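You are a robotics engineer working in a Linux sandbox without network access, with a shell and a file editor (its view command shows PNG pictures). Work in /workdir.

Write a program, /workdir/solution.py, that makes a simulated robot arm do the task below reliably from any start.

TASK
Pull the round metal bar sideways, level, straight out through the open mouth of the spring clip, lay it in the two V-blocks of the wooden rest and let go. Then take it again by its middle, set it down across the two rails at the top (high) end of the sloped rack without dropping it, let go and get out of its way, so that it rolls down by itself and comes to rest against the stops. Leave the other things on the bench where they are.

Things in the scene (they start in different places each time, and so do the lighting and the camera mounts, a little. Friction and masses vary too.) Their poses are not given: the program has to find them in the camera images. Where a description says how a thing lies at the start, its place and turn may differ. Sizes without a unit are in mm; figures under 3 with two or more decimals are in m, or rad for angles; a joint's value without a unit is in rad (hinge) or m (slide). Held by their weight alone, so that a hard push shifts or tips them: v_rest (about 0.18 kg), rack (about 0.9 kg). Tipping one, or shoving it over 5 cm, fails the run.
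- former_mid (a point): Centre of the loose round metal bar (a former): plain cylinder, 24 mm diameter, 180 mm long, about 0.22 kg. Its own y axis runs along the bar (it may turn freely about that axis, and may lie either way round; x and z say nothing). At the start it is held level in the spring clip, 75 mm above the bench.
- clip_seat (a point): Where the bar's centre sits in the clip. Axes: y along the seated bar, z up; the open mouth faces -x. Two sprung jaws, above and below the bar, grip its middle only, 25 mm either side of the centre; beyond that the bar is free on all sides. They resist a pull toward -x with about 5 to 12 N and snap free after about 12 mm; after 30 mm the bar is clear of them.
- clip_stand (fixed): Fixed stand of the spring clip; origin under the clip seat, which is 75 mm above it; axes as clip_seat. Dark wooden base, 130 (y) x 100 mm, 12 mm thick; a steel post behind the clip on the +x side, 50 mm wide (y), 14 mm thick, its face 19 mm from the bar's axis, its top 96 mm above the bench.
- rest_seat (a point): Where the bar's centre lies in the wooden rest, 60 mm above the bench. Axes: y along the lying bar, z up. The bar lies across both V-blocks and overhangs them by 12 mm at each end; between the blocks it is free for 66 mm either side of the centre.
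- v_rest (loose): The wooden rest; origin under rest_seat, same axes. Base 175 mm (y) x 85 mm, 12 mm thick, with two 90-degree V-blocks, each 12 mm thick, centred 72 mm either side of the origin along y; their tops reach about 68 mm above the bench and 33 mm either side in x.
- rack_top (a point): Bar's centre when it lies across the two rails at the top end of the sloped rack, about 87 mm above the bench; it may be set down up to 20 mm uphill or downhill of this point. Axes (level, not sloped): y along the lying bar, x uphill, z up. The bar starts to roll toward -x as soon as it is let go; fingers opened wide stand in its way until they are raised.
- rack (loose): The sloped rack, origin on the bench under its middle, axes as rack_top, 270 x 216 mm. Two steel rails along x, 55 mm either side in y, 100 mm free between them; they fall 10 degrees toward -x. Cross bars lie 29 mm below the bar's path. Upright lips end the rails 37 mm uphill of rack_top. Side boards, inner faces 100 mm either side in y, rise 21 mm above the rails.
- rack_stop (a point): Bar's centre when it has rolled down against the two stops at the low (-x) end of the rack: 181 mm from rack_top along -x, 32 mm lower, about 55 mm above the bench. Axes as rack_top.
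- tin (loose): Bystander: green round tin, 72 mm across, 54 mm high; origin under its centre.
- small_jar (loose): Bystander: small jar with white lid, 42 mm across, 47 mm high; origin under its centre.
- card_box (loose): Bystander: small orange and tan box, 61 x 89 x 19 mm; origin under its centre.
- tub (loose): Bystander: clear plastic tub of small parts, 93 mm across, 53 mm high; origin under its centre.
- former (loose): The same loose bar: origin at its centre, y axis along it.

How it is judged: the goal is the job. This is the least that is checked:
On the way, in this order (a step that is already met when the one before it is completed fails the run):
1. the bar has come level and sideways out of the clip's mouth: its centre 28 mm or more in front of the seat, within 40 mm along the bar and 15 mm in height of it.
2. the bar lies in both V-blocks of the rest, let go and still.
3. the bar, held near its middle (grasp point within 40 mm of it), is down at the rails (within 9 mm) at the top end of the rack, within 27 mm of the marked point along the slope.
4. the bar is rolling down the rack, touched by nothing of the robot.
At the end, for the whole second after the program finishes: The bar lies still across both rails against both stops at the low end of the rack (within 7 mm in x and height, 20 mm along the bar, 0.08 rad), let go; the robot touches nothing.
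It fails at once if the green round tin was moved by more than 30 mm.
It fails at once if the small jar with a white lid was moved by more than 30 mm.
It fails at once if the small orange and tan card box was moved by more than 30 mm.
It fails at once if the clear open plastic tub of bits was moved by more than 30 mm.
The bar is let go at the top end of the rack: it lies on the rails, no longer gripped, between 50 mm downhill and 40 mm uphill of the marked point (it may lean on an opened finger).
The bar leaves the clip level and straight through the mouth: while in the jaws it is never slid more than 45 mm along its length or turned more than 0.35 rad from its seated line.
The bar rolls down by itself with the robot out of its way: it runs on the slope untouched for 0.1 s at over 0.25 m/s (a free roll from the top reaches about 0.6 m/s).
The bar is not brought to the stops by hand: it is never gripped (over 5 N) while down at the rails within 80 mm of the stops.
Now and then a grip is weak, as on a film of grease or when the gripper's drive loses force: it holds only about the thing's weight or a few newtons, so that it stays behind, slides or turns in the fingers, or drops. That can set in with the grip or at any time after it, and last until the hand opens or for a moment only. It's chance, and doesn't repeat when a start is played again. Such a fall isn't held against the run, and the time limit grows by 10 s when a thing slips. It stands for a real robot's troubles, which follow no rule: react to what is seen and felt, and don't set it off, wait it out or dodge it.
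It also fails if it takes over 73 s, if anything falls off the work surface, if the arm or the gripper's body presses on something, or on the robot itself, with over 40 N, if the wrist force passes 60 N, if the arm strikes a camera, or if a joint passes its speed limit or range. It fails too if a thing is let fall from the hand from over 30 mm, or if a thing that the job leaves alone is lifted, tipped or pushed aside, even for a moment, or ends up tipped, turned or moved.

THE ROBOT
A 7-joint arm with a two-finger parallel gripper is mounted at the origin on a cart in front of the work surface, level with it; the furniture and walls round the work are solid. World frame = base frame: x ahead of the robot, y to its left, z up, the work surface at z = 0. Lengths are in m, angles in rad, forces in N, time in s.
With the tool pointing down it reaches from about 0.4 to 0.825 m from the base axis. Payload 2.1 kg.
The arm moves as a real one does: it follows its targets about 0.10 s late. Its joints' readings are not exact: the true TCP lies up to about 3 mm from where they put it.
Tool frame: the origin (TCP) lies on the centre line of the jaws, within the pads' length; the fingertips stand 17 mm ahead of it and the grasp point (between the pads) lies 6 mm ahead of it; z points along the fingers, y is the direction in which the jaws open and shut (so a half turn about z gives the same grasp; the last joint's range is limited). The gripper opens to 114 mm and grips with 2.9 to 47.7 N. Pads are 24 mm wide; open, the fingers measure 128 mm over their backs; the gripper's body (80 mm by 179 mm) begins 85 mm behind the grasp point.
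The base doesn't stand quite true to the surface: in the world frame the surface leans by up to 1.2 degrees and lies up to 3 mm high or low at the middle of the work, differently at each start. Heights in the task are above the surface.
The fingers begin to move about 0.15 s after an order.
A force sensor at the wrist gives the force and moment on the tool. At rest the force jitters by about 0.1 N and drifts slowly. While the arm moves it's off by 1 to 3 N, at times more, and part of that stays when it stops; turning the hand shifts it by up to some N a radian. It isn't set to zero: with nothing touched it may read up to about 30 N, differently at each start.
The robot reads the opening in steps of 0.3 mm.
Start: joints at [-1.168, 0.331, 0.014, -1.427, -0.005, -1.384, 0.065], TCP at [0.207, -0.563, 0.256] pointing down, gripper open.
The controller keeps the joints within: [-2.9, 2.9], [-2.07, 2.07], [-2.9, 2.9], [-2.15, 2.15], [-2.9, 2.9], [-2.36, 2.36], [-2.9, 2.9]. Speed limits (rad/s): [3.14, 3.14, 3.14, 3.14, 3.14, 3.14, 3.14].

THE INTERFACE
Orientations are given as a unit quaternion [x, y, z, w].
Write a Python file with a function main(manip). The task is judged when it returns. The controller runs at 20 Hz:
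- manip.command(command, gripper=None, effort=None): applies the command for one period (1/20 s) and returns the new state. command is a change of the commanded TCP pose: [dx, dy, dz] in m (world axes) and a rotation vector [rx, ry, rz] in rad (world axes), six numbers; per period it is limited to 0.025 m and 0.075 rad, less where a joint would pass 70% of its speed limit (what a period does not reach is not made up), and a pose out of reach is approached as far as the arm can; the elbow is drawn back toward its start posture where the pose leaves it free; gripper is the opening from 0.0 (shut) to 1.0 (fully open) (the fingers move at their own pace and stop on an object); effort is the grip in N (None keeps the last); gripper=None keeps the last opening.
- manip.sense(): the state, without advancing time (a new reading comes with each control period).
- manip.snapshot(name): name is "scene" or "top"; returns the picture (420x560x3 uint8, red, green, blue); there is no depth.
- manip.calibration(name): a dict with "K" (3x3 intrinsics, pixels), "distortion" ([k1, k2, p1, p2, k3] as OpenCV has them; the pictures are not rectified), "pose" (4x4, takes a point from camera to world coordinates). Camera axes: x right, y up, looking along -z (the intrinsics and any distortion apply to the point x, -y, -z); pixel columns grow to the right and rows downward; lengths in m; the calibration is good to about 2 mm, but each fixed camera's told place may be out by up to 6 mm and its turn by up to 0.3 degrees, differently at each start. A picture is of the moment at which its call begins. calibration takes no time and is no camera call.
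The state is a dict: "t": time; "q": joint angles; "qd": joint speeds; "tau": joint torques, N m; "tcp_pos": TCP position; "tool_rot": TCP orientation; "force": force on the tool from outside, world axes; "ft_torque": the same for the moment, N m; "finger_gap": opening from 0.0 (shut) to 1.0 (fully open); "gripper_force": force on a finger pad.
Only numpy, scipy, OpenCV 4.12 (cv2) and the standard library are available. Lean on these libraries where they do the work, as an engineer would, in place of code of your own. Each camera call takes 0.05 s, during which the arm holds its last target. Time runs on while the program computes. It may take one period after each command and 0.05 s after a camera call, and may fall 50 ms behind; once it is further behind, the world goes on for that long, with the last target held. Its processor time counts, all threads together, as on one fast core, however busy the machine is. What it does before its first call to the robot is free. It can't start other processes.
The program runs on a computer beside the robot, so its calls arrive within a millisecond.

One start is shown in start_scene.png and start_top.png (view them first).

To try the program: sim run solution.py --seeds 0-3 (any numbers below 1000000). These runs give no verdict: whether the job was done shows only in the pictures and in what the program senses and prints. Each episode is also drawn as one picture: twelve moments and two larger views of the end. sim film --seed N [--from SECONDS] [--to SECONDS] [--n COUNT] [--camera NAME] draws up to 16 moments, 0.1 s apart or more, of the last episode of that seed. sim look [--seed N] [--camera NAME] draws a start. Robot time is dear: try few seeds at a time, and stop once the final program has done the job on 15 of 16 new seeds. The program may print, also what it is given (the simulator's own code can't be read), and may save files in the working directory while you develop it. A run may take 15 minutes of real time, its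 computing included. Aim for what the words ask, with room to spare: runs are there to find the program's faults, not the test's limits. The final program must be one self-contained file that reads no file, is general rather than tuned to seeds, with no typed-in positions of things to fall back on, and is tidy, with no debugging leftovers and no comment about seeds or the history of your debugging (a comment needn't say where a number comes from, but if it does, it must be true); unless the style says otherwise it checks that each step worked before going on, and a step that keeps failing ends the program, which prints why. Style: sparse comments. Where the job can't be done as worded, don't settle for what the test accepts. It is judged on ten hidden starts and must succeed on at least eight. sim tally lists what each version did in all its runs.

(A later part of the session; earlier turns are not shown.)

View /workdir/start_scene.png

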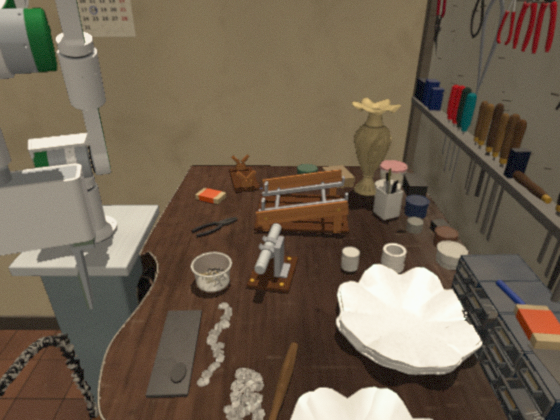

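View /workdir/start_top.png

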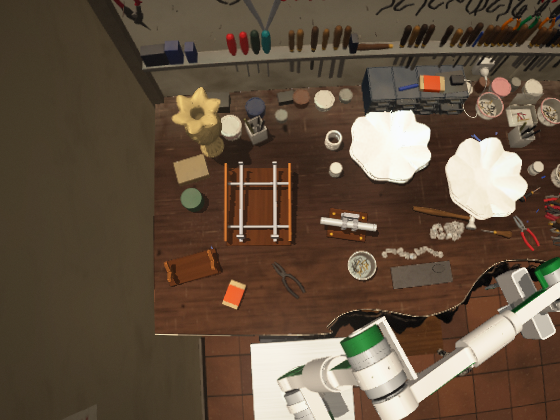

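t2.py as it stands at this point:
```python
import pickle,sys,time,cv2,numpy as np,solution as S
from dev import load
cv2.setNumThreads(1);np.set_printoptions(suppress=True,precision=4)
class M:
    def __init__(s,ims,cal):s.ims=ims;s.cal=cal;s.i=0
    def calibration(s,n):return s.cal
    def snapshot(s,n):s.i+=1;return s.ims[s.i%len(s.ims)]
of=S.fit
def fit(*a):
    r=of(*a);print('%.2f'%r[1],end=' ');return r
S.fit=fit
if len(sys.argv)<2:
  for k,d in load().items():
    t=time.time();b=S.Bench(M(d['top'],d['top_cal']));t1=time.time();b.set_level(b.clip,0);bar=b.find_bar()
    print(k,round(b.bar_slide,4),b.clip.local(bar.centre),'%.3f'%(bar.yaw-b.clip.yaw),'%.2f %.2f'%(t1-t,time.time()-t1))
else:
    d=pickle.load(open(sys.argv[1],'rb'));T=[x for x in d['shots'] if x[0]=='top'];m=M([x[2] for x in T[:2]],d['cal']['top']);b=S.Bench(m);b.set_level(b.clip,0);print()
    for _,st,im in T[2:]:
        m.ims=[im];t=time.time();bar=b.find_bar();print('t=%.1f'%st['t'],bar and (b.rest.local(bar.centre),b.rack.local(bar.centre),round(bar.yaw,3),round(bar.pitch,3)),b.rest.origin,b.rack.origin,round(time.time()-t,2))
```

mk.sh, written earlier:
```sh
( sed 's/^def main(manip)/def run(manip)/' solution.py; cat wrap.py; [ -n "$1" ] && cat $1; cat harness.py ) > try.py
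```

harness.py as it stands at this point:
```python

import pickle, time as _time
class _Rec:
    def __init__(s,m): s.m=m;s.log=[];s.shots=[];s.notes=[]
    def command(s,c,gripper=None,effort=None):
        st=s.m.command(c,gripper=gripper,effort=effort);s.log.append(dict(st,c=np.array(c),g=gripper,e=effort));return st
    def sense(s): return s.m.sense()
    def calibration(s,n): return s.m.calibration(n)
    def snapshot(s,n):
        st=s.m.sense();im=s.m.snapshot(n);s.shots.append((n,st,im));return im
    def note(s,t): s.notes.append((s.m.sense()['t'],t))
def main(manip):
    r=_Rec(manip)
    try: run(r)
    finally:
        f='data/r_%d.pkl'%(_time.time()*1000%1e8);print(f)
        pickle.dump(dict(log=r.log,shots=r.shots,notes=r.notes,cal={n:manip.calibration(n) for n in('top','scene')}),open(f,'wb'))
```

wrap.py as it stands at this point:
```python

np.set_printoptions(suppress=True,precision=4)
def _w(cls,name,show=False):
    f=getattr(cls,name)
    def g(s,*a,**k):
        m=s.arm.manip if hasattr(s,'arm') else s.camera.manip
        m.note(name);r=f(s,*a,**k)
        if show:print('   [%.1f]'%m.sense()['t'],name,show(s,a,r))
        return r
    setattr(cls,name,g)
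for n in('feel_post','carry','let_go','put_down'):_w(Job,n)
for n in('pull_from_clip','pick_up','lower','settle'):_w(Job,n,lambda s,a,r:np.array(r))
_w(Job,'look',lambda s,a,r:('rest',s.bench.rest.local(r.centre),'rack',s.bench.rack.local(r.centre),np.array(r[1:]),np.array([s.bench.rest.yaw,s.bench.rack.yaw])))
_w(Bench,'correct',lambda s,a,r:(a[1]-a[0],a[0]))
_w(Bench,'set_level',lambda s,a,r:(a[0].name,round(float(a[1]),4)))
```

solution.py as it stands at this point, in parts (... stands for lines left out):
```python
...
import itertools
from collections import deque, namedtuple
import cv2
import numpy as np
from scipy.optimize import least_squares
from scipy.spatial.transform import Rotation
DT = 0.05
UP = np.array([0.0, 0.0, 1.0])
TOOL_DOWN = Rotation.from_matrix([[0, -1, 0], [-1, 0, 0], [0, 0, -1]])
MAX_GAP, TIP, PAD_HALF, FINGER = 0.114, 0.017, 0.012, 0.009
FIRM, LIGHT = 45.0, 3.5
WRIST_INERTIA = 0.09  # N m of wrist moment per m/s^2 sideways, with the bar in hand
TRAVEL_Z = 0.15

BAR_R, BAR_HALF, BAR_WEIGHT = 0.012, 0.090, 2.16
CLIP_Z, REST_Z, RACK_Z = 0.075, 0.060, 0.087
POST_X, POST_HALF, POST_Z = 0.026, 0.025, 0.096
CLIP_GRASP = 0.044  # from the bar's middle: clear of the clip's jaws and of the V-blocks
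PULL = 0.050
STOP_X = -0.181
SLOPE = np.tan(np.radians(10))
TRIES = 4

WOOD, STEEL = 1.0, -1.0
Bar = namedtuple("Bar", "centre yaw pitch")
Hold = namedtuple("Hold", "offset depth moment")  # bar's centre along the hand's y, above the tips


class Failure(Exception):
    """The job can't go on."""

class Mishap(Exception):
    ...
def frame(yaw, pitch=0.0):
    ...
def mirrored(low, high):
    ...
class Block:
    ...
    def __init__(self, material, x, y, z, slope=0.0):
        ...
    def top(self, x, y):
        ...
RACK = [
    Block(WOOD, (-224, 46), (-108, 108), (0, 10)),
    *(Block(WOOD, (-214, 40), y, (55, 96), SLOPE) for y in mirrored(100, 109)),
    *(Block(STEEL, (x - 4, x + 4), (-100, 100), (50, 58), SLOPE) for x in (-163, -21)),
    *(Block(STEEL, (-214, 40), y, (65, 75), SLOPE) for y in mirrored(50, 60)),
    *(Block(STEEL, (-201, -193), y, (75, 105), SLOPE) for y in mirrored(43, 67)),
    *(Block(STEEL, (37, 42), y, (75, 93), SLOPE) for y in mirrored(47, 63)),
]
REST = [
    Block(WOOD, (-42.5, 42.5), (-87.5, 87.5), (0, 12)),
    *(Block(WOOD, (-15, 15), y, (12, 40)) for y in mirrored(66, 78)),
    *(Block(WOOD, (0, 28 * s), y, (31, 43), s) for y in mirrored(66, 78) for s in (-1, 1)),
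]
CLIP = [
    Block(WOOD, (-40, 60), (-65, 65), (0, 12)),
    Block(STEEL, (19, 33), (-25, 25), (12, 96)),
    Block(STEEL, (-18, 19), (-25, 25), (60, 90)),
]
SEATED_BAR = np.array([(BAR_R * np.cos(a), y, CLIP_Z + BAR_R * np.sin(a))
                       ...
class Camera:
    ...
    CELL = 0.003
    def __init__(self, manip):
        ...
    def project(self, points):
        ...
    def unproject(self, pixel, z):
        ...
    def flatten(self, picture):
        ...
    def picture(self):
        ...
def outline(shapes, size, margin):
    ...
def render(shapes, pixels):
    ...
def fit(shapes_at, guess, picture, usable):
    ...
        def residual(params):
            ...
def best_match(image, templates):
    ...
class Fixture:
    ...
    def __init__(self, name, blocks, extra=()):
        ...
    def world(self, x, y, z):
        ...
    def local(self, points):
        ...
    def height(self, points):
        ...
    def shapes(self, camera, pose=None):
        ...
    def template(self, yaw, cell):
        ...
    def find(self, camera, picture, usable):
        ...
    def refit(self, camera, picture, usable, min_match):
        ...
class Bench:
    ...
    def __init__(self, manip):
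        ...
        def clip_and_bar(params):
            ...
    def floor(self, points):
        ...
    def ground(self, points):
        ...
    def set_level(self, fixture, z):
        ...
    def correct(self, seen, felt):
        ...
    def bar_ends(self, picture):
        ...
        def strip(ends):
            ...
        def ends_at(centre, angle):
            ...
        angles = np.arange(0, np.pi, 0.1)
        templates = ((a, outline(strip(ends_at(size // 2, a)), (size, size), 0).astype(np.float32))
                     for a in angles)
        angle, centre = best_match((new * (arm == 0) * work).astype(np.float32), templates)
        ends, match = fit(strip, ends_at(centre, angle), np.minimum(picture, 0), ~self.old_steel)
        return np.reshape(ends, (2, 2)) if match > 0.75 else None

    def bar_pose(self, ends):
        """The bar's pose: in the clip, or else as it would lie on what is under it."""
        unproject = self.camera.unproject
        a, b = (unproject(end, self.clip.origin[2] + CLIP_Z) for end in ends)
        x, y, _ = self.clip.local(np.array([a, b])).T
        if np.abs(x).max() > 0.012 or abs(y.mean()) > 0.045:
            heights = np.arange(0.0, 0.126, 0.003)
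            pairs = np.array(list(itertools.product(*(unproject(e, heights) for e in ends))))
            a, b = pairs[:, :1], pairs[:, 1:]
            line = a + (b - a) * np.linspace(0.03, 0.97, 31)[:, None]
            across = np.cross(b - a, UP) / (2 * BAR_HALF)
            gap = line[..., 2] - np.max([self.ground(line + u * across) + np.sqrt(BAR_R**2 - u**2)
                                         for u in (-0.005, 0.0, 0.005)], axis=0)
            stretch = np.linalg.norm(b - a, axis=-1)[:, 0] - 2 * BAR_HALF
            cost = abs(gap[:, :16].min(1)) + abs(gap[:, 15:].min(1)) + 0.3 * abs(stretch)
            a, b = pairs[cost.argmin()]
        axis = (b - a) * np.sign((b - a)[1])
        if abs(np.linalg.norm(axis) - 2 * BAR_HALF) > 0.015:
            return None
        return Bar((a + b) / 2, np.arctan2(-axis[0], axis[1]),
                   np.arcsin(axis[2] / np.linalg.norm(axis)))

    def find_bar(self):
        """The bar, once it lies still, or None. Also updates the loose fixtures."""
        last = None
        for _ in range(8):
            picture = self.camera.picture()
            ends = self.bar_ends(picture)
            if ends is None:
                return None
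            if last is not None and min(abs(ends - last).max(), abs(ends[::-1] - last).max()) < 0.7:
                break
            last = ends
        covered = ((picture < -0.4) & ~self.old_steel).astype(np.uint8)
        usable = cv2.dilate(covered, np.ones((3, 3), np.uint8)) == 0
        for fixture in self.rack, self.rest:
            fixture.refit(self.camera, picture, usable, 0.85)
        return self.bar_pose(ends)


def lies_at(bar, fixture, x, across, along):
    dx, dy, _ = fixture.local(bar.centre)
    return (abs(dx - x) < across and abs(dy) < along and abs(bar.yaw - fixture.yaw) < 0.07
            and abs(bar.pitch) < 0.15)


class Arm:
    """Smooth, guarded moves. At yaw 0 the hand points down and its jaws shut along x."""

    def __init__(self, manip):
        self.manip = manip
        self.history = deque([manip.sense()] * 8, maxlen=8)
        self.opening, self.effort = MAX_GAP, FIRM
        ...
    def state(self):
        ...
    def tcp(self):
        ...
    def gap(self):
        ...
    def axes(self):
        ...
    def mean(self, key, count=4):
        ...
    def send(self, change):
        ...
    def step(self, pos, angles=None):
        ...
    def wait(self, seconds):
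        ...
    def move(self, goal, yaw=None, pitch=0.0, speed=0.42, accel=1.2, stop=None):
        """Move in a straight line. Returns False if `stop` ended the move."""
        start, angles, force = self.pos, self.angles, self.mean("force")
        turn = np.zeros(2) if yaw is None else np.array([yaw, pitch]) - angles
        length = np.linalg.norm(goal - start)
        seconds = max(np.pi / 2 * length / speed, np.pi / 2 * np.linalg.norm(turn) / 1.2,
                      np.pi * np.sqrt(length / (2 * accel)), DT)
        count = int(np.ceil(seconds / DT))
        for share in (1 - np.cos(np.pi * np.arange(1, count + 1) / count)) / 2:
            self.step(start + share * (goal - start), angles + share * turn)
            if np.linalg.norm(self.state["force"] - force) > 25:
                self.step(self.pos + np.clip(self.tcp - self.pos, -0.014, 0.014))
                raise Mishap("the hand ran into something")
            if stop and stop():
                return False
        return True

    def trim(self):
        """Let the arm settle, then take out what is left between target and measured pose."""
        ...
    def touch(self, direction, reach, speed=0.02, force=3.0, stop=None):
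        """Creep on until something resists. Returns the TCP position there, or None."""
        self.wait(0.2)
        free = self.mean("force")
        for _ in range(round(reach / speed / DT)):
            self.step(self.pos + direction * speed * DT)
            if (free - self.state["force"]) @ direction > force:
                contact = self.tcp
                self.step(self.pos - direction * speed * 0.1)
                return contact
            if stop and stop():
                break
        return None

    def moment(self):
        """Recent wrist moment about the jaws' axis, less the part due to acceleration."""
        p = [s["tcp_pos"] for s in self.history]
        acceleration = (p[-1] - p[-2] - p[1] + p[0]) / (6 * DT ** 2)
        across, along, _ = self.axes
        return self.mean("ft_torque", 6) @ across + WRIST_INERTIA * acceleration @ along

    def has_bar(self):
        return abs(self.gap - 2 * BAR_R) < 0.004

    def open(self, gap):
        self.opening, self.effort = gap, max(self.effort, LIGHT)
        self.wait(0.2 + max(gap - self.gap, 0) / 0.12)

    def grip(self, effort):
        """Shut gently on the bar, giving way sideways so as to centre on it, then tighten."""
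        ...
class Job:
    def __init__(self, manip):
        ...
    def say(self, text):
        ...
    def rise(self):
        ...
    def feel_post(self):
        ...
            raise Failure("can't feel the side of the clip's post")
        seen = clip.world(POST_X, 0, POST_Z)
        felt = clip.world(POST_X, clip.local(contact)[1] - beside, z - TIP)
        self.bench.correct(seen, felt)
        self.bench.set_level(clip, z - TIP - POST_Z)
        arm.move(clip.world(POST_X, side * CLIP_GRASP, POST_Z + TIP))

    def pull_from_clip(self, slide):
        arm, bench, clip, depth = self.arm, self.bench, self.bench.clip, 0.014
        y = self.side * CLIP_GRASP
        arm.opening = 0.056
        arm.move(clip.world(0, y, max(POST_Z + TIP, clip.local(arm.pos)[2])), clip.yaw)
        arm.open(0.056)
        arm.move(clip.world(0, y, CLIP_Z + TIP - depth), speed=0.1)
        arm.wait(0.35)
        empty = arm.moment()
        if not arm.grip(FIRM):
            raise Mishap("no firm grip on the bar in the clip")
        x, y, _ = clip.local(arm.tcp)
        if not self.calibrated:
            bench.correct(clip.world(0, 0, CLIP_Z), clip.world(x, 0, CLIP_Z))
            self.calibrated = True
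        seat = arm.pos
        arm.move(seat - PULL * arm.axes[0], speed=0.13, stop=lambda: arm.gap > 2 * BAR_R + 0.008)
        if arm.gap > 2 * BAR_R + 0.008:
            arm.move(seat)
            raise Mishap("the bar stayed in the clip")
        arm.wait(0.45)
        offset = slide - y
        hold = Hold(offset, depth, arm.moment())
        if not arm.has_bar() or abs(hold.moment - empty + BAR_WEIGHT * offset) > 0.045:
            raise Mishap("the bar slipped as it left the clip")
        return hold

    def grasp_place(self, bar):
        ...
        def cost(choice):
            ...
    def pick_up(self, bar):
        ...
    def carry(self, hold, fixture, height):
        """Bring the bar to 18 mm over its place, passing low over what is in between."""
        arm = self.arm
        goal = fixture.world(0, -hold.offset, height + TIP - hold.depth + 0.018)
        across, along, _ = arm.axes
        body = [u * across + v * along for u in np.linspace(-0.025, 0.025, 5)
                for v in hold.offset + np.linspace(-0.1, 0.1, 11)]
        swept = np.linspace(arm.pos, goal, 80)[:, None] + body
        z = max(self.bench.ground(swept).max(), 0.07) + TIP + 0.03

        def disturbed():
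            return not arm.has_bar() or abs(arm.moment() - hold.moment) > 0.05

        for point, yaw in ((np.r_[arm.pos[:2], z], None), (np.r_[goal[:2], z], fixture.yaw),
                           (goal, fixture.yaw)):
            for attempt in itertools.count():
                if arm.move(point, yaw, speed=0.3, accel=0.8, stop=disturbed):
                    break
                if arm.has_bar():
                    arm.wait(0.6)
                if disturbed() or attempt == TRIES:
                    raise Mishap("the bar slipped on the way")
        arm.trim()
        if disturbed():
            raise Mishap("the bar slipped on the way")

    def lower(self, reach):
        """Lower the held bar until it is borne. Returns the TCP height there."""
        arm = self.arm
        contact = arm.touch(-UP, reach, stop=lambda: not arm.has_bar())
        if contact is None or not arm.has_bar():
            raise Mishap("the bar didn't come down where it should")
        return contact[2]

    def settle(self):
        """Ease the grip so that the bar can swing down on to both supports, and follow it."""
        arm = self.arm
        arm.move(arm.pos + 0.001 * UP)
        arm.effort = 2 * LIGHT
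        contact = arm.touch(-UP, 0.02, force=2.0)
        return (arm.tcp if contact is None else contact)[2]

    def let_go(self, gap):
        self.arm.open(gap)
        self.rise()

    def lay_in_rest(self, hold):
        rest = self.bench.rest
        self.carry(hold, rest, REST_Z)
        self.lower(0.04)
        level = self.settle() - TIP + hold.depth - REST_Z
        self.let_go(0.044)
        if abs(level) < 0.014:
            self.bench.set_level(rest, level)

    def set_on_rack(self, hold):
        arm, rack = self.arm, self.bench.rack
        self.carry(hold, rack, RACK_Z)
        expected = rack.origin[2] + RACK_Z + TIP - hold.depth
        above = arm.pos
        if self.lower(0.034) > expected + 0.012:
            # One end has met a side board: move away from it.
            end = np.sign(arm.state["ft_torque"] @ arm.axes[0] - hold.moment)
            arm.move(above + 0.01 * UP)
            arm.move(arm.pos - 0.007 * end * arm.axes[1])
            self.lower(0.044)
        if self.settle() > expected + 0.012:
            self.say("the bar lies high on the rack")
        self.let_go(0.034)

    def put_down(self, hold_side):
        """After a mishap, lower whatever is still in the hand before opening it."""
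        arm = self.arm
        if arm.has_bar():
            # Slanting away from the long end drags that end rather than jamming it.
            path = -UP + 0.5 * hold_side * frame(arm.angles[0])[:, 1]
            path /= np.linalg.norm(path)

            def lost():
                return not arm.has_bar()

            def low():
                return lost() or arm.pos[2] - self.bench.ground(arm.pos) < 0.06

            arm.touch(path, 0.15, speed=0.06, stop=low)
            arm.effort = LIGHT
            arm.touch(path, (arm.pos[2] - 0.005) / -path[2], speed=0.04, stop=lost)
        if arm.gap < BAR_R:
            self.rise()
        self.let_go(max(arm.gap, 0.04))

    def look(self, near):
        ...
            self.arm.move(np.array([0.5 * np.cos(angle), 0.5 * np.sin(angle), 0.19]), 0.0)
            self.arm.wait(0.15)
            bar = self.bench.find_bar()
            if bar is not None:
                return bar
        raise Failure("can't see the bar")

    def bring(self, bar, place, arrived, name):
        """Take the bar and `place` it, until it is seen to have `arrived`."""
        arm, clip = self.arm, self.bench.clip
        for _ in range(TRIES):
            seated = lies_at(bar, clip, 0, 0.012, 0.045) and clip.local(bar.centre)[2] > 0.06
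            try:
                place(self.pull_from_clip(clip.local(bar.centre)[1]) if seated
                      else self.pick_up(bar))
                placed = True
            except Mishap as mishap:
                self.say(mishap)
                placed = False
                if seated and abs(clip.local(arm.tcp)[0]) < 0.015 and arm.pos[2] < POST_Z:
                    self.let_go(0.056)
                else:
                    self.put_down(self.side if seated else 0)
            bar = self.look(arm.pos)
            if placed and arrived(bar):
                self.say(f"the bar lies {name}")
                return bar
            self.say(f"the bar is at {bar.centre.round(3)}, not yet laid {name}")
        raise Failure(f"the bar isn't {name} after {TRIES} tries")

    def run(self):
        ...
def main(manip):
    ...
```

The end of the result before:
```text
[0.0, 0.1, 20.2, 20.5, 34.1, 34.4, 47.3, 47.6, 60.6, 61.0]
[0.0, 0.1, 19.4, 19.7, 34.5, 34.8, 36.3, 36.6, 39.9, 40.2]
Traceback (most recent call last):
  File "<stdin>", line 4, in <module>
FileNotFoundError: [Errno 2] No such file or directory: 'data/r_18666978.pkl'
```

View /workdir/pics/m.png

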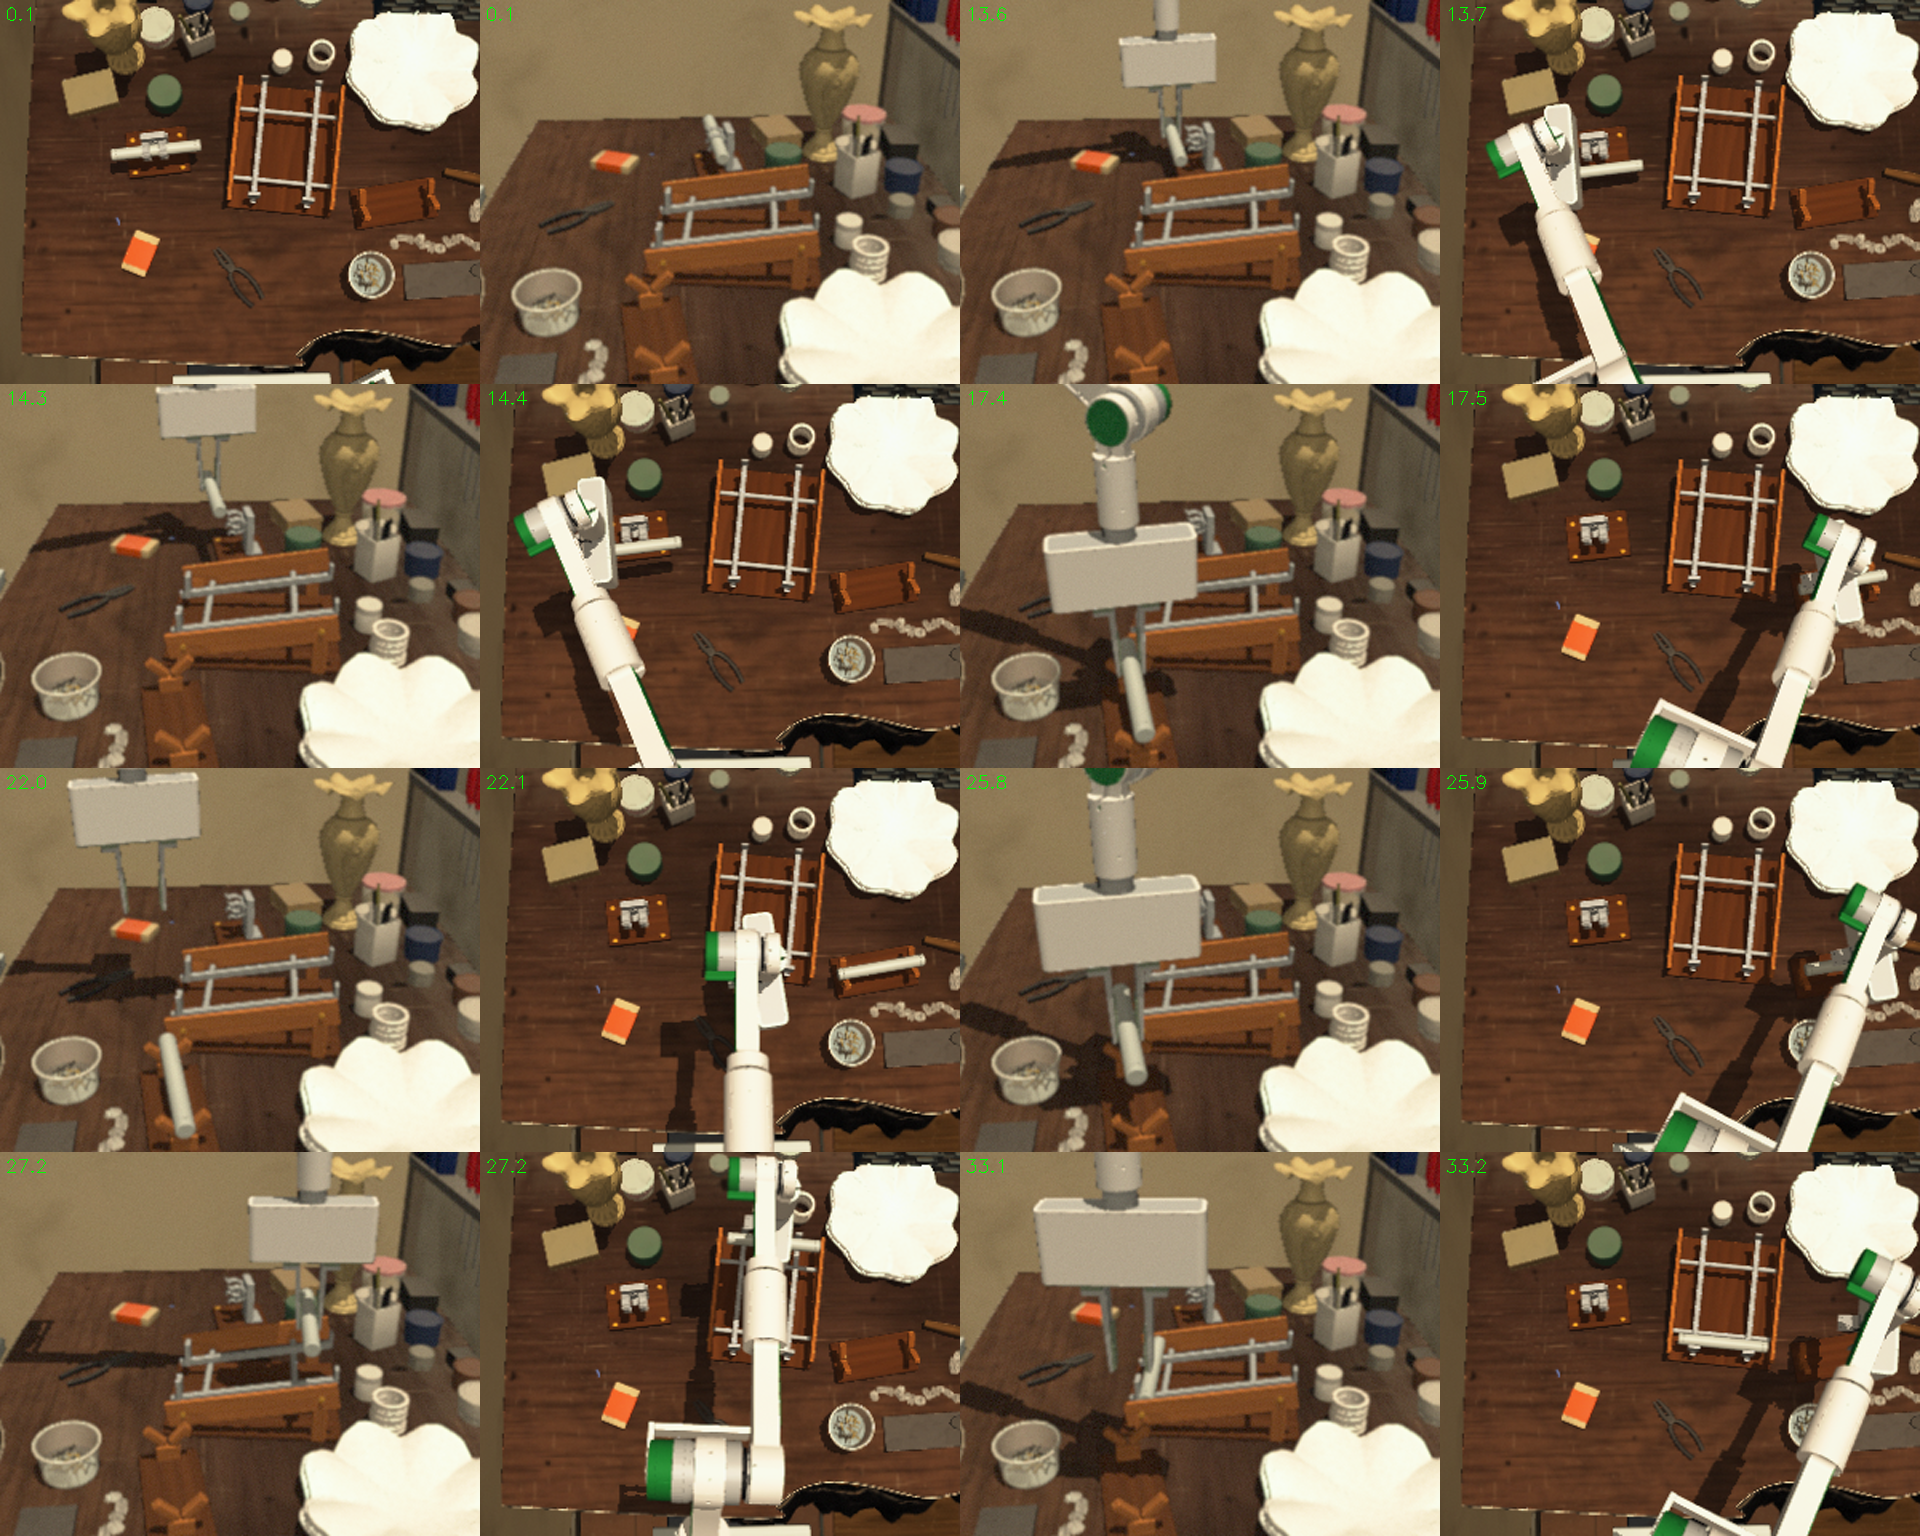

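```bash
cd /workdir; sed -i "s/    r=_Rec(manip)/    r=_Rec(manip);cal={n:manip.calibration(n) for n in('top','scene')}/; s/cal={n:manip.calibration(n) for n in('top','scene')}),open/cal=cal),open/" harness.py
cat > crop.py <<'E'
import pickle,cv2,numpy as np,sys
L=[]
for a in sys.argv[1:]:
    f,ts=a.split(':');d=pickle.load(open(f'data/r_{f}.pkl','rb'))
    for t in map(float,ts.split(',')):
        n,st,im=min(d['shots'],key=lambda s:abs(s[1]['t']-t))
        c=cv2.resize(im[110:310,150:420,::-1],None,fx=2.4,fy=2.4,interpolation=cv2.INTER_CUBIC);cv2.putText(c,'%.1f'%st['t'],(5,20),0,.6,(0,255,0));L.append(c)
while len(L)%3:L.append(L[0]*0)
cv2.imwrite('pics/c.png',np.vstack([np.hstack(L[i:i+3]) for i in range(0,len(L),3)]))
E
python3 crop.py 18641547:34.4,47.6,61 18629530:34.8,36.6,40.2; sim film --seed 5 --from 8.5 --to 10.5 --n 6
```

View /workdir/pics/c.png

View /workdir/pics/film_16_5.png

```text
picture: /workdir/pics/part_0_5.png
```

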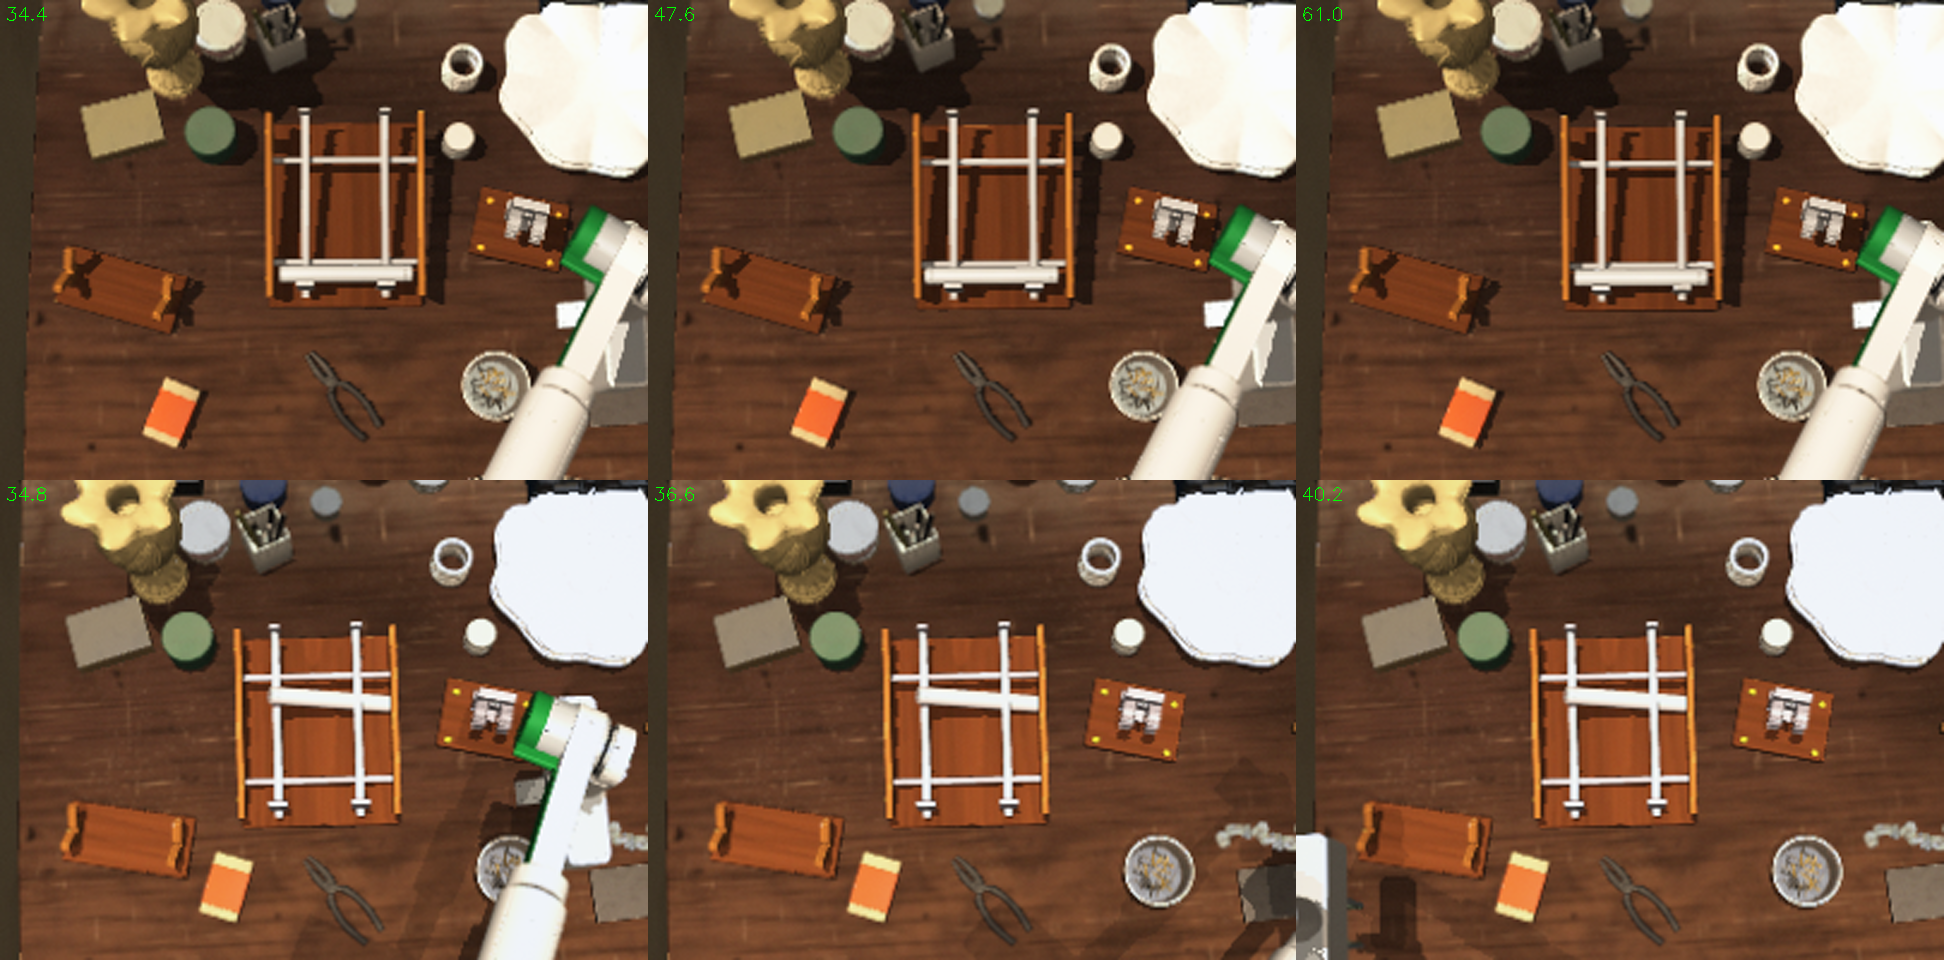

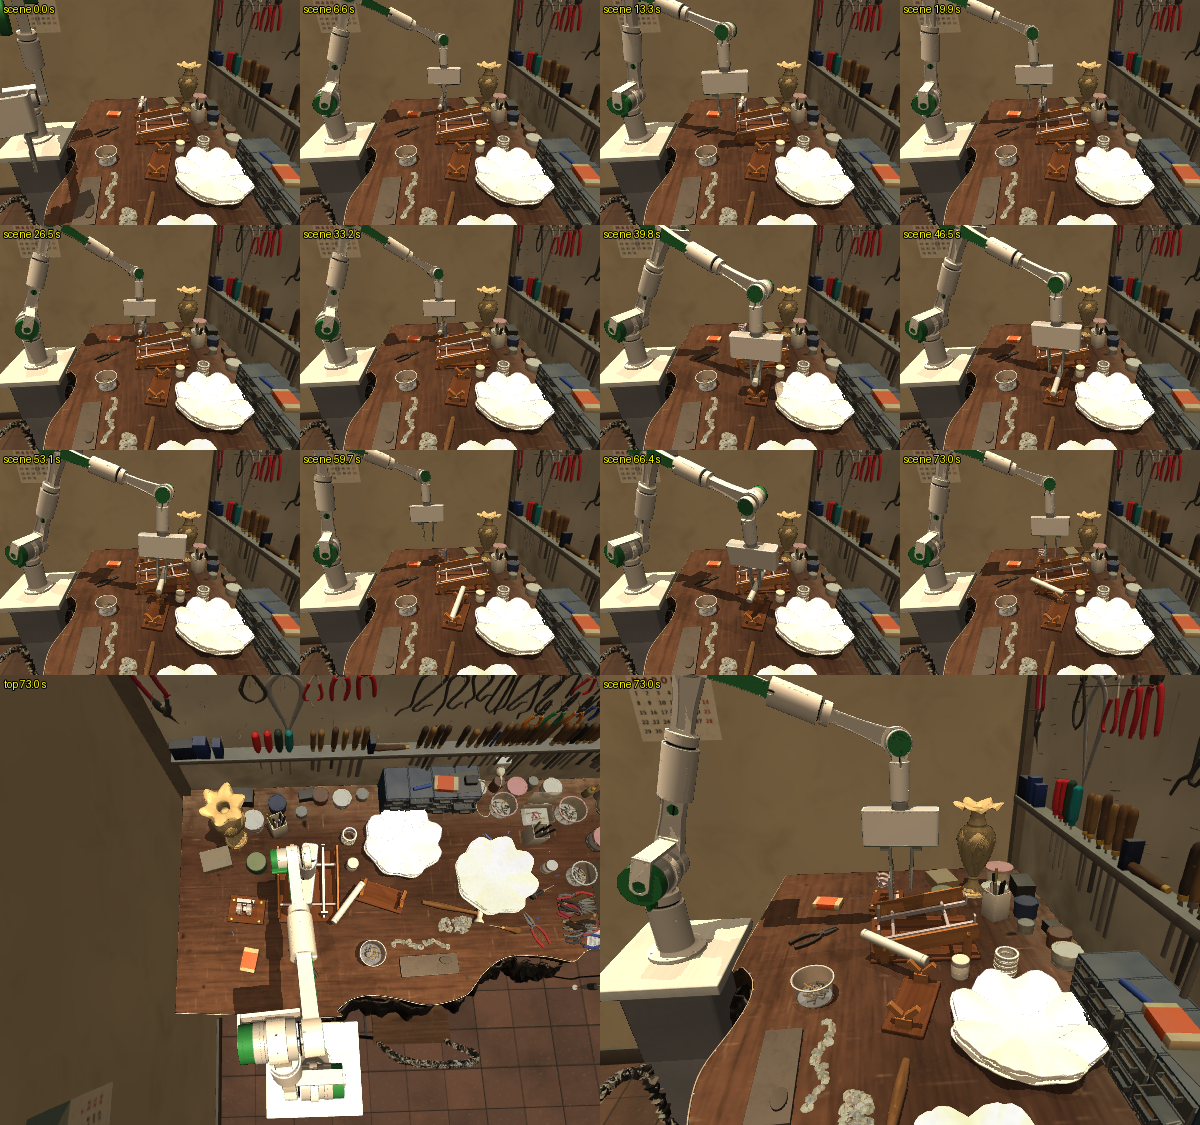

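```bash
cd /workdir; python3 - <<'E'
s=open('solution.py').read()
def rep(a,b):
    global s
    assert s.count(a)==1,(s.count(a),a);s=s.replace(a,b)
def between(a,b,new):
    global s
    i=s.index(a);j=s.index(b,i);s=s[:i]+new+s[j:]
rep('Bar = namedtuple("Bar", "centre yaw pitch")','Bar = namedtuple("Bar", "centre yaw pitch seat")  # seat: the fixture it is seated in, or None')
between('    def bar_pose(','    def find_bar(','''    def seated(self, ends):
        """The fixture whose seat the bar's image matches and the bar's ends there, or None."""
        seats = ((self.clip, 0.0, CLIP_Z, 0.045), (self.rest, 0.0, REST_Z, 0.014),
                 (self.rack, STOP_X, STOP_Z, 0.013))
        for fixture, seat_x, z, play in seats:
            pair = np.array([self.camera.unproject(end, fixture.origin[2] + z) for end in ends])
            x, y, _ = fixture.local(pair).T
            if (abs(x - seat_x).max() < 0.007 and abs(y.mean()) < play
                    and abs(np.ptp(y) - 2 * BAR_HALF) < 0.01):
                return fixture, pair
        return None

    def supported(self, ends):
        """The bar's ends, at the heights at which it would be borne on both sides of its middle."""
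        heights = np.arange(0.0, 0.126, 0.003)
        rays = (self.camera.unproject(end, heights) for end in ends)
        pairs = np.array(list(itertools.product(*rays)))
        a, span = pairs[:, :1], pairs[:, 1:] - pairs[:, :1]
        line = a + span * np.linspace(0.03, 0.97, 31)[:, None]
        across = np.cross(span, UP) / (2 * BAR_HALF)
        gap = line[..., 2] - np.max([self.ground(line + u * across) + np.sqrt(BAR_R ** 2 - u ** 2)
                                     for u in (-0.005, 0.0, 0.005)], axis=0)
        stretch = np.linalg.norm(span[:, 0], axis=1) - 2 * BAR_HALF
        cost = (abs(gap[:, :16].min(1)) + abs(gap[:, 15:].min(1)) + 0.3 * abs(stretch)
                + 0.1 * abs(span[:, 0, 2]))
        return pairs[cost.argmin()]

    def bar_pose(self, ends):
        seat, (a, b) = self.seated(ends) or (None, self.supported(ends))
        axis = (b - a) * np.sign((b - a)[1])
        length = np.linalg.norm(axis)
        if abs(length - 2 * BAR_HALF) > 0.025:
            return None
        return Bar((a + b) / 2, np.arctan2(-axis[0], axis[1]), np.arcsin(axis[2] / length), seat)

''')
rep("STOP_X = -0.181","STOP_X, STOP_Z = -0.181, 0.055")
between("def lies_at(","class Arm:","")
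rep('''            self.step(start + share * (goal - start), angles + share * turn)
''','''            last = self.pos
            self.step(start + share * (goal - start), angles + share * turn)
''')
rep('''            if stop and stop():
                return False
''','''            if stop and stop():
                stride = self.pos - last
                for brake in 0.6, 0.3, 0.1:
                    self.step(self.pos + brake * stride)
                return False
''')
between("    def moment(self):","    def has_bar",'''    def moment(self):
        """Recent wrist moment, less the part due to sideways acceleration."""
        p = [s["tcp_pos"] for s in self.history]
        acceleration = (p[-1] - p[-2] - p[1] + p[0]) / (6 * DT ** 2)
        return self.mean("ft_torque", 6) + WRIST_INERTIA * np.cross(acceleration, UP)

    def tipping(self, reference):
        """Change of the moment about the jaws' axis, about which the bar can swing."""
        return (self.moment() - reference) @ self.axes[0]

''')
rep("abs(hold.moment - empty + BAR_WEIGHT * offset)","abs(arm.tipping(empty) + BAR_WEIGHT * offset)")
between("        def disturbed():","    def let_go(",'''        def disturbed():
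            return not arm.has_bar() or abs(arm.tipping(hold.moment)) > 0.05

        for point, yaw in (np.r_[arm.pos[:2], z], None), (np.r_[goal[:2], z], fixture.yaw):
            watch = disturbed
            while not arm.move(point, yaw, speed=0.3, accel=0.8, stop=watch):
                arm.wait(0.7 if arm.has_bar() else 0)
                if disturbed():
                    raise Mishap("the bar slipped on the way")
        if arm.move(goal, speed=0.12, stop=disturbed):
            arm.trim()
        else:
            arm.move(np.r_[goal[:2], arm.tcp[2] + 0.004])

    def lower(self, z, speed=0.02, force=3.0):
        """Lower the held bar until it is borne, at most to 16 mm under the TCP height z."""
        arm = self.arm
        contact = arm.touch(-UP, arm.pos[2] - z + 0.016, speed, force, lambda: not arm.has_bar())
        if not arm.has_bar():
            raise Mishap("the bar slipped out while it was being lowered")
        if contact is None:
            raise Mishap("the bar didn't come down where it should")
        return contact[2]

    def settle(self, z):
        """Ease the grip so that the bar can swing down on to both supports, and follow it."""
        self.arm.effort = 2 * LIGHT
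        self.arm.move(self.arm.pos + 0.001 * UP)
        return self.lower(z, force=2.0)

''')
rep("            watch = disturbed\n","");rep("stop=watch","stop=disturbed")
between("    def lay_in_rest(","    def put_down(",'''    def lay_in_rest(self, hold):
        rest = self.bench.rest
        z = self.carry(hold, rest, REST_Z)
        self.lower(z)
        level = rest.origin[2] + self.settle(z) - z
        self.let_go(0.044)
        if abs(level) < 0.014:
            self.bench.set_level(rest, level)

    def set_on_rack(self, hold):
        arm = self.arm
        z = self.carry(hold, self.bench.rack, RACK_Z)
        if self.lower(z) > z + 0.012:
            # One end has met a side board: move away from it.
            end = np.sign((arm.state["ft_torque"] - hold.moment) @ arm.axes[0])
            arm.move(arm.pos + 0.008 * UP)
            arm.move(arm.pos - 0.007 * end * arm.axes[1])
            self.lower(z)
        self.settle(z)
        self.let_go(0.034)

''')
rep('''        """Bring the bar to 18 mm over its place, passing low over what is in between."""
        arm = self.arm
        goal = fixture.world(0, -hold.offset, height + TIP - hold.depth + 0.018)
''','''        """Bring the bar to just over its place. Returns the TCP height for setting it down."""
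        arm = self.arm
        place = fixture.world(0, -hold.offset, height + TIP - hold.depth)
        goal = place + 0.017 * UP
''')
rep('''arm.tcp[2] + 0.004])
''','''arm.tcp[2] + 0.004])
        return place[2]
''')
rep("arm.touch(path, 0.15, speed=0.06, stop=low)","arm.move(arm.tcp)\n            arm.touch(path, 0.15, speed=0.04, stop=low)")
rep("/ -path[2], speed=0.04","/ -path[2], speed=0.035")
between("    def bring(","def main(",'''    def bring(self, bar, place, fixture):
        """Take the bar and `place` it, until it is seen seated in the fixture."""
        arm, clip = self.arm, self.bench.clip
        for _ in range(TRIES):
            in_clip, placed = bar.seat is clip, False
            try:
                place(self.pull_from_clip(bar) if in_clip else self.pick_up(bar))
                placed = True
            except Mishap as mishap:
                self.say(mishap)
                if in_clip and abs(clip.local(arm.tcp)[0]) < 0.015 and arm.pos[2] < POST_Z:
                    self.let_go(0.056)
                else:
                    self.put_down(self.side if in_clip else 0)
            bar = self.look(arm.pos)
            if placed and bar.seat is fixture:
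                self.say(f"the bar lies in place in the {fixture.name}")
                return bar
            self.say(f"the bar is at {bar.centre.round(3)} and has to be taken again")
        raise Failure(f"the bar isn't in place in the {fixture.name} after {TRIES} tries")

    def run(self):
        bench, clip = self.bench, self.bench.clip
        self.feel_post()
        bar = Bar(clip.world(0, bench.bar_slide, CLIP_Z), clip.yaw, 0.0, clip)
        bar = self.bring(bar, self.lay_in_rest, bench.rest)
        self.bring(bar, self.set_on_rack, bench.rack)


''')
rep("def pull_from_clip(self, slide):","def pull_from_clip(self, bar):")
rep("offset = slide - y","offset = slide - y")
rep("        y = self.side * CLIP_GRASP\n","        y, slide = self.side * CLIP_GRASP, clip.local(bar.centre)[1]\n")
open('solution.py','w').write(s)
s=open('wrap.py').read()
s=s.replace("for n in('pull_from_clip','pick_up','lower','settle'):_w(Job,n,lambda s,a,r:np.array(r))","for n in('pull_from_clip','pick_up'):_w(Job,n,lambda s,a,r:np.array(r[:2]))\n_w(Job,'lower',lambda s,a,r:round(float(r-a[0]),4))").replace("r[1:]","r[1:3]")
open('wrap.py','w').write(s)
E
python3 t2.py data/r_18641547.pkl;python3 t2.py data/r_18629530.pkl; sh mk.sh; sim run try.py --seeds 4-7
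```

```text
0.95 0.95 0.97 0.95 
0.96 0.96 0.96 0.96 t=20.2 (array([0.0003, 0.0046, 0.06  ]), array([-0.1987,  0.3262,  0.06  ]), np.float64(-0.29), np.float64(-0.0)) [0.5084 0.3377 0.    ] [0.7013 0.0114 0.    ] 1.17
0.96 0.96 0.96 0.97 t=20.5 (array([0.0002, 0.0044, 0.06  ]), array([-0.1985,  0.3262,  0.06  ]), np.float64(-0.291), np.float64(-0.0)) [0.5085 0.3378 0.    ] [0.7013 0.0114 0.    ] 1.05
0.95 0.95 0.96 0.97 t=34.1 (array([ 0.0983, -0.3066,  0.055 ]), array([-0.1831, -0.0007,  0.055 ]), np.float64(-0.025), np.float64(-0.0)) [0.5097 0.3372 0.    ] [0.6984 0.0116 0.    ] 1.19
0.95 0.95 0.96 0.97 t=34.4 (array([ 0.0984, -0.3066,  0.055 ]), array([-0.1831, -0.0007,  0.055 ]), np.float64(-0.025), np.float64(-0.0)) [0.5097 0.3372 0.    ] [0.6984 0.0116 0.    ] 1.11
0.91 0.91 0.95 0.97 t=47.3 (array([ 0.0962, -0.3036,  0.055 ]), array([-0.1819,  0.0029,  0.055 ]), np.float64(-0.02), np.float64(-0.0)) [0.5096 0.3371 0.    ] [0.6957 0.0116 0.    ] 1.11
0.91 0.91 0.95 0.97 t=47.6 (array([ 0.0962, -0.3035,  0.055 ]), array([-0.1819,  0.0029,  0.055 ]), np.float64(-0.02), np.float64(-0.0)) [0.5097 0.3372 0.    ] [0.6957 0.0116 0.    ] 1.01
0.84 0.84 0.95 0.97 t=60.6 (array([ 0.0964, -0.306 ,  0.055 ]), array([-0.1797,  0.0004,  0.055 ]), np.float64(-0.028), np.float64(-0.0)) [0.5097 0.337  0.    ] [0.6927 0.0118 0.    ] 1.12
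0.84 0.84 0.95 0.97 t=61.0 (array([ 0.096 , -0.3063,  0.055 ]), array([-0.1797,  0.0005,  0.055 ]), np.float64(-0.028), np.float64(-0.0)) [0.5097 0.3372 0.    ] [0.6927 0.0118 0.    ] 0.98
0.95 0.94 0.98 0.95 
0.97 0.97 0.96 0.98 t=19.4 (array([ 0.001 , -0.0011,  0.06  ]), array([-0.2263,  0.2678,  0.06  ]), np.float64(-0.195), np.float64(-0.0)) [0.4407 0.3137 0.    ] [0.6608 0.0389 0.    ] 1.1
0.97 0.97 0.95 0.98 t=19.7 (array([ 0.001 , -0.0011,  0.06  ]), array([-0.2261,  0.268 ,  0.06  ]), np.float64(-0.196), np.float64(-0.0)) [0.4407 0.3137 0.    ] [0.6608 0.0389 0.    ] 1.12
0.92 0.92 0.96 0.98 t=34.5 (array([ 0.2176, -0.2492,  0.0765]), array([-0.0613, -0.0168,  0.0765]), np.float64(-0.14), np.float64(0.018)) [0.443  0.3131 0.    ] [0.667  0.0388 0.    ] 1.24
0.92 0.92 0.96 0.98 t=34.8 (array([ 0.2176, -0.2492,  0.0765]), array([-0.0613, -0.0168,  0.0765]), np.float64(-0.139), np.float64(0.018)) [0.443  0.3131 0.    ] [0.667  0.0388 0.    ] 1.15
0.92 0.92 0.96 0.98 t=36.3 (array([ 0.2178, -0.249 ,  0.0765]), array([-0.0613, -0.0168,  0.0765]), np.float64(-0.14), np.float64(0.018)) [0.443  0.3131 0.    ] [0.667  0.0388 0.    ] 1.14
0.92 0.92 0.96 0.98 t=36.6 (array([ 0.2175, -0.2493,  0.0765]), array([-0.0613, -0.0168,  0.0765]), np.float64(-0.14), np.float64(0.018)) [0.443  0.3131 0.    ] [0.667  0.0388 0.    ] 1.35
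0.92 0.92 0.96 0.98 t=39.9 (array([ 0.2177, -0.2489,  0.0765]), array([-0.0613, -0.0168,  0.0765]), np.float64(-0.14), np.float64(0.018)) [0.443  0.3129 0.    ] [0.667  0.0388 0.    ] 1.26
0.92 0.92 0.96 0.98 t=40.2 (array([ 0.2181, -0.2487,  0.0765]), array([-0.0613, -0.0168,  0.0765]), np.float64(-0.14), np.float64(0.018)) [0.443 0.313 0.   ] [0.667  0.0388 0.    ] 1.05
seed 4: ran (35.18 s, 1.58 s of it while the program computed)
  peaks (forces smoothed over 0.04 s; joint_speed as a share of its limit): {'wrist_N': 8.81, 'joint_speed': 0.39}
  printed:
       [6.7] correct (array([0.0005, 0.0021, 0.0043]), array([ 0.5921, -0.1976,  0.096 ]))
       [6.7] set_level ('clip with the bar', 0.0043)
       [10.3] correct (array([ 0.007 , -0.0018,  0.    ]), array([ 0.5675, -0.1891,  0.0793]))
       [11.4] pull_from_clip [-0.038  0.014]
       [16.7] lower 0.0044
       [17.2] lower 0.004
       [18.1] set_level ('rest', 0.004)
       [20.2] look ('rest', array([ 0.001 , -0.0004,  0.06  ]), 'rack', array([-0.2243,  0.2677,  0.0598]), array([-0.1867, -0.    ]), array([-0.1878, -0.0249]))
     19.5 s: the bar lies in place in the rest
       [25.4] pick_up [-0.      0.0165]
       [30.2] lower -0.0013
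       [30.8] lower -0.0015
       [33.9] look ('rest', array([ 0.0846, -0.2543,  0.0552]), 'rack', array([-0.1803,  0.0022,  0.055 ]), array([-0.0252,  0.    ]), array([-0.1991, -0.0243]))
     33.2 s: the bar lies in place in the rack
    data/r_18858359.pkl
seed 5: ran (37.59 s, 1.54 s of it while the program computed)
  peaks (forces smoothed over 0.04 s; joint_speed as a share of its limit): {'wrist_N': 6.87, 'joint_speed': 0.39}
  printed:
       [8.3] correct (array([0.0003, 0.0026, 0.0032]), array([0.5653, 0.2161, 0.096 ]))
       [8.3] set_level ('clip with the bar', 0.0032)
       [11.4] correct (array([ 0.0005, -0.0001,  0.    ]), array([0.5399, 0.2221, 0.0782]))
       [12.5] pull_from_clip [0.0483 0.014 ]
       [18.6] lower -0.0042
       [19.2] lower -0.0065
       [20.2] set_level ('rest', -0.0065)
       [22.4] look ('rest', array([-0.0003,  0.0024,  0.06  ]), 'rack', array([-0.1247, -0.2616,  0.0548]), array([-0.288, -0.   ]), array([-0.2867, -0.0233]))
     21.8 s: the bar lies in place in the rest
       [28.1] pick_up [-0.      0.0159]
       [32.6] lower -0.0008
       [33.1] lower -0.0011
       [36.3] look ('rest', array([-0.126 ,  0.2396,  0.0602]), 'rack', array([-0.1819,  0.0014,  0.055 ]), array([-0.0281, -0.    ]), array([-0.2935, -0.0245]))
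     35.7 s: the bar lies in place in the rack
    data/r_18859921.pkl
seed 6: ran (34.77 s, 1.57 s of it while the program computed)
  peaks (forces smoothed over 0.04 s; joint_speed as a share of its limit): {'wrist_N': 8.29, 'joint_speed': 0.35}
  printed:
       [6.4] correct (array([0.0002, 0.0025, 0.0019]), array([ 0.5955, -0.2896,  0.096 ]))
       [6.4] set_level ('clip with the bar', 0.0019)
       [9.4] correct (array([-0.0001,  0.    ,  0.    ]), array([ 0.5698, -0.2854,  0.0769]))
       [10.5] pull_from_clip [-0.0427  0.014 ]
       [16.3] lower 0.0052
       [16.8] lower 0.0048
       [17.7] set_level ('rest', 0.0048)
       [19.9] look ('rest', array([0.0007, 0.0026, 0.06  ]), 'rack', array([-0.168 ,  0.298 ,  0.0616]), array([-0.1049, -0.    ]), array([-0.0994, -0.1462]))
     19.2 s: the bar lies in place in the rest
       [25.2] pick_up [-0.      0.0163]
       [30.0] lower -0.0011
       [30.5] lower -0.0013
       [33.5] look ('rest', array([-0.0281, -0.2923,  0.0534]), 'rack', array([-0.1815,  0.001 ,  0.055 ]), array([-0.1461, -0.    ]), array([-0.1024, -0.144 ]))
     32.8 s: the bar lies in place in the rack
    data/r_18854980.pkl
seed 7: ran (37.23 s, 1.43 s of it while the program computed)
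  peaks (forces smoothed over 0.04 s; joint_speed as a share of its limit): {'wrist_N': 8.12, 'joint_speed': 0.42}
  printed:
       [8.0] correct (array([-0.0002, -0.0013,  0.0063]), array([0.4822, 0.3225, 0.096 ]))
       [8.0] set_level ('clip with the bar', 0.0063)
       [11.1] correct (array([-0.0009,  0.0002,  0.    ]), array([0.4563, 0.3255, 0.0813]))
       [12.2] pull_from_clip [0.0425 0.014 ]
       [18.9] lower -0.0015
       [19.4] lower -0.0019
       [20.3] set_level ('rest', -0.0019)
       [22.4] look ('rest', array([-0.001 ,  0.0015,  0.06  ]), 'rack', array([-0.1126, -0.3364,  0.0555]), array([0.2204, 0.    ]), array([ 0.2202, -0.0745]))
     21.8 s: the bar lies in place in the rest
       [27.8] pick_up [-0.      0.0159]
       [32.3] lower 0.0052
       [32.8] lower 0.0049
       [35.9] look ('rest', array([0.028 , 0.3468, 0.0595]), 'rack', array([-0.1825,  0.003 ,  0.055 ]), array([-0.0756, -0.    ]), array([ 0.2189, -0.0725]))
     35.2 s: the bar lies in place in the rack
    data/r_18858754.pkl
seed 4 drawn, picture: /workdir/pics/film_20_4.png
seed 5 drawn, picture: /workdir/pics/film_20_5.png
seed 6 drawn, picture: /workdir/pics/film_20_6.png
seed 7 drawn, picture: /workdir/pics/film_20_7.png
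4 run
```

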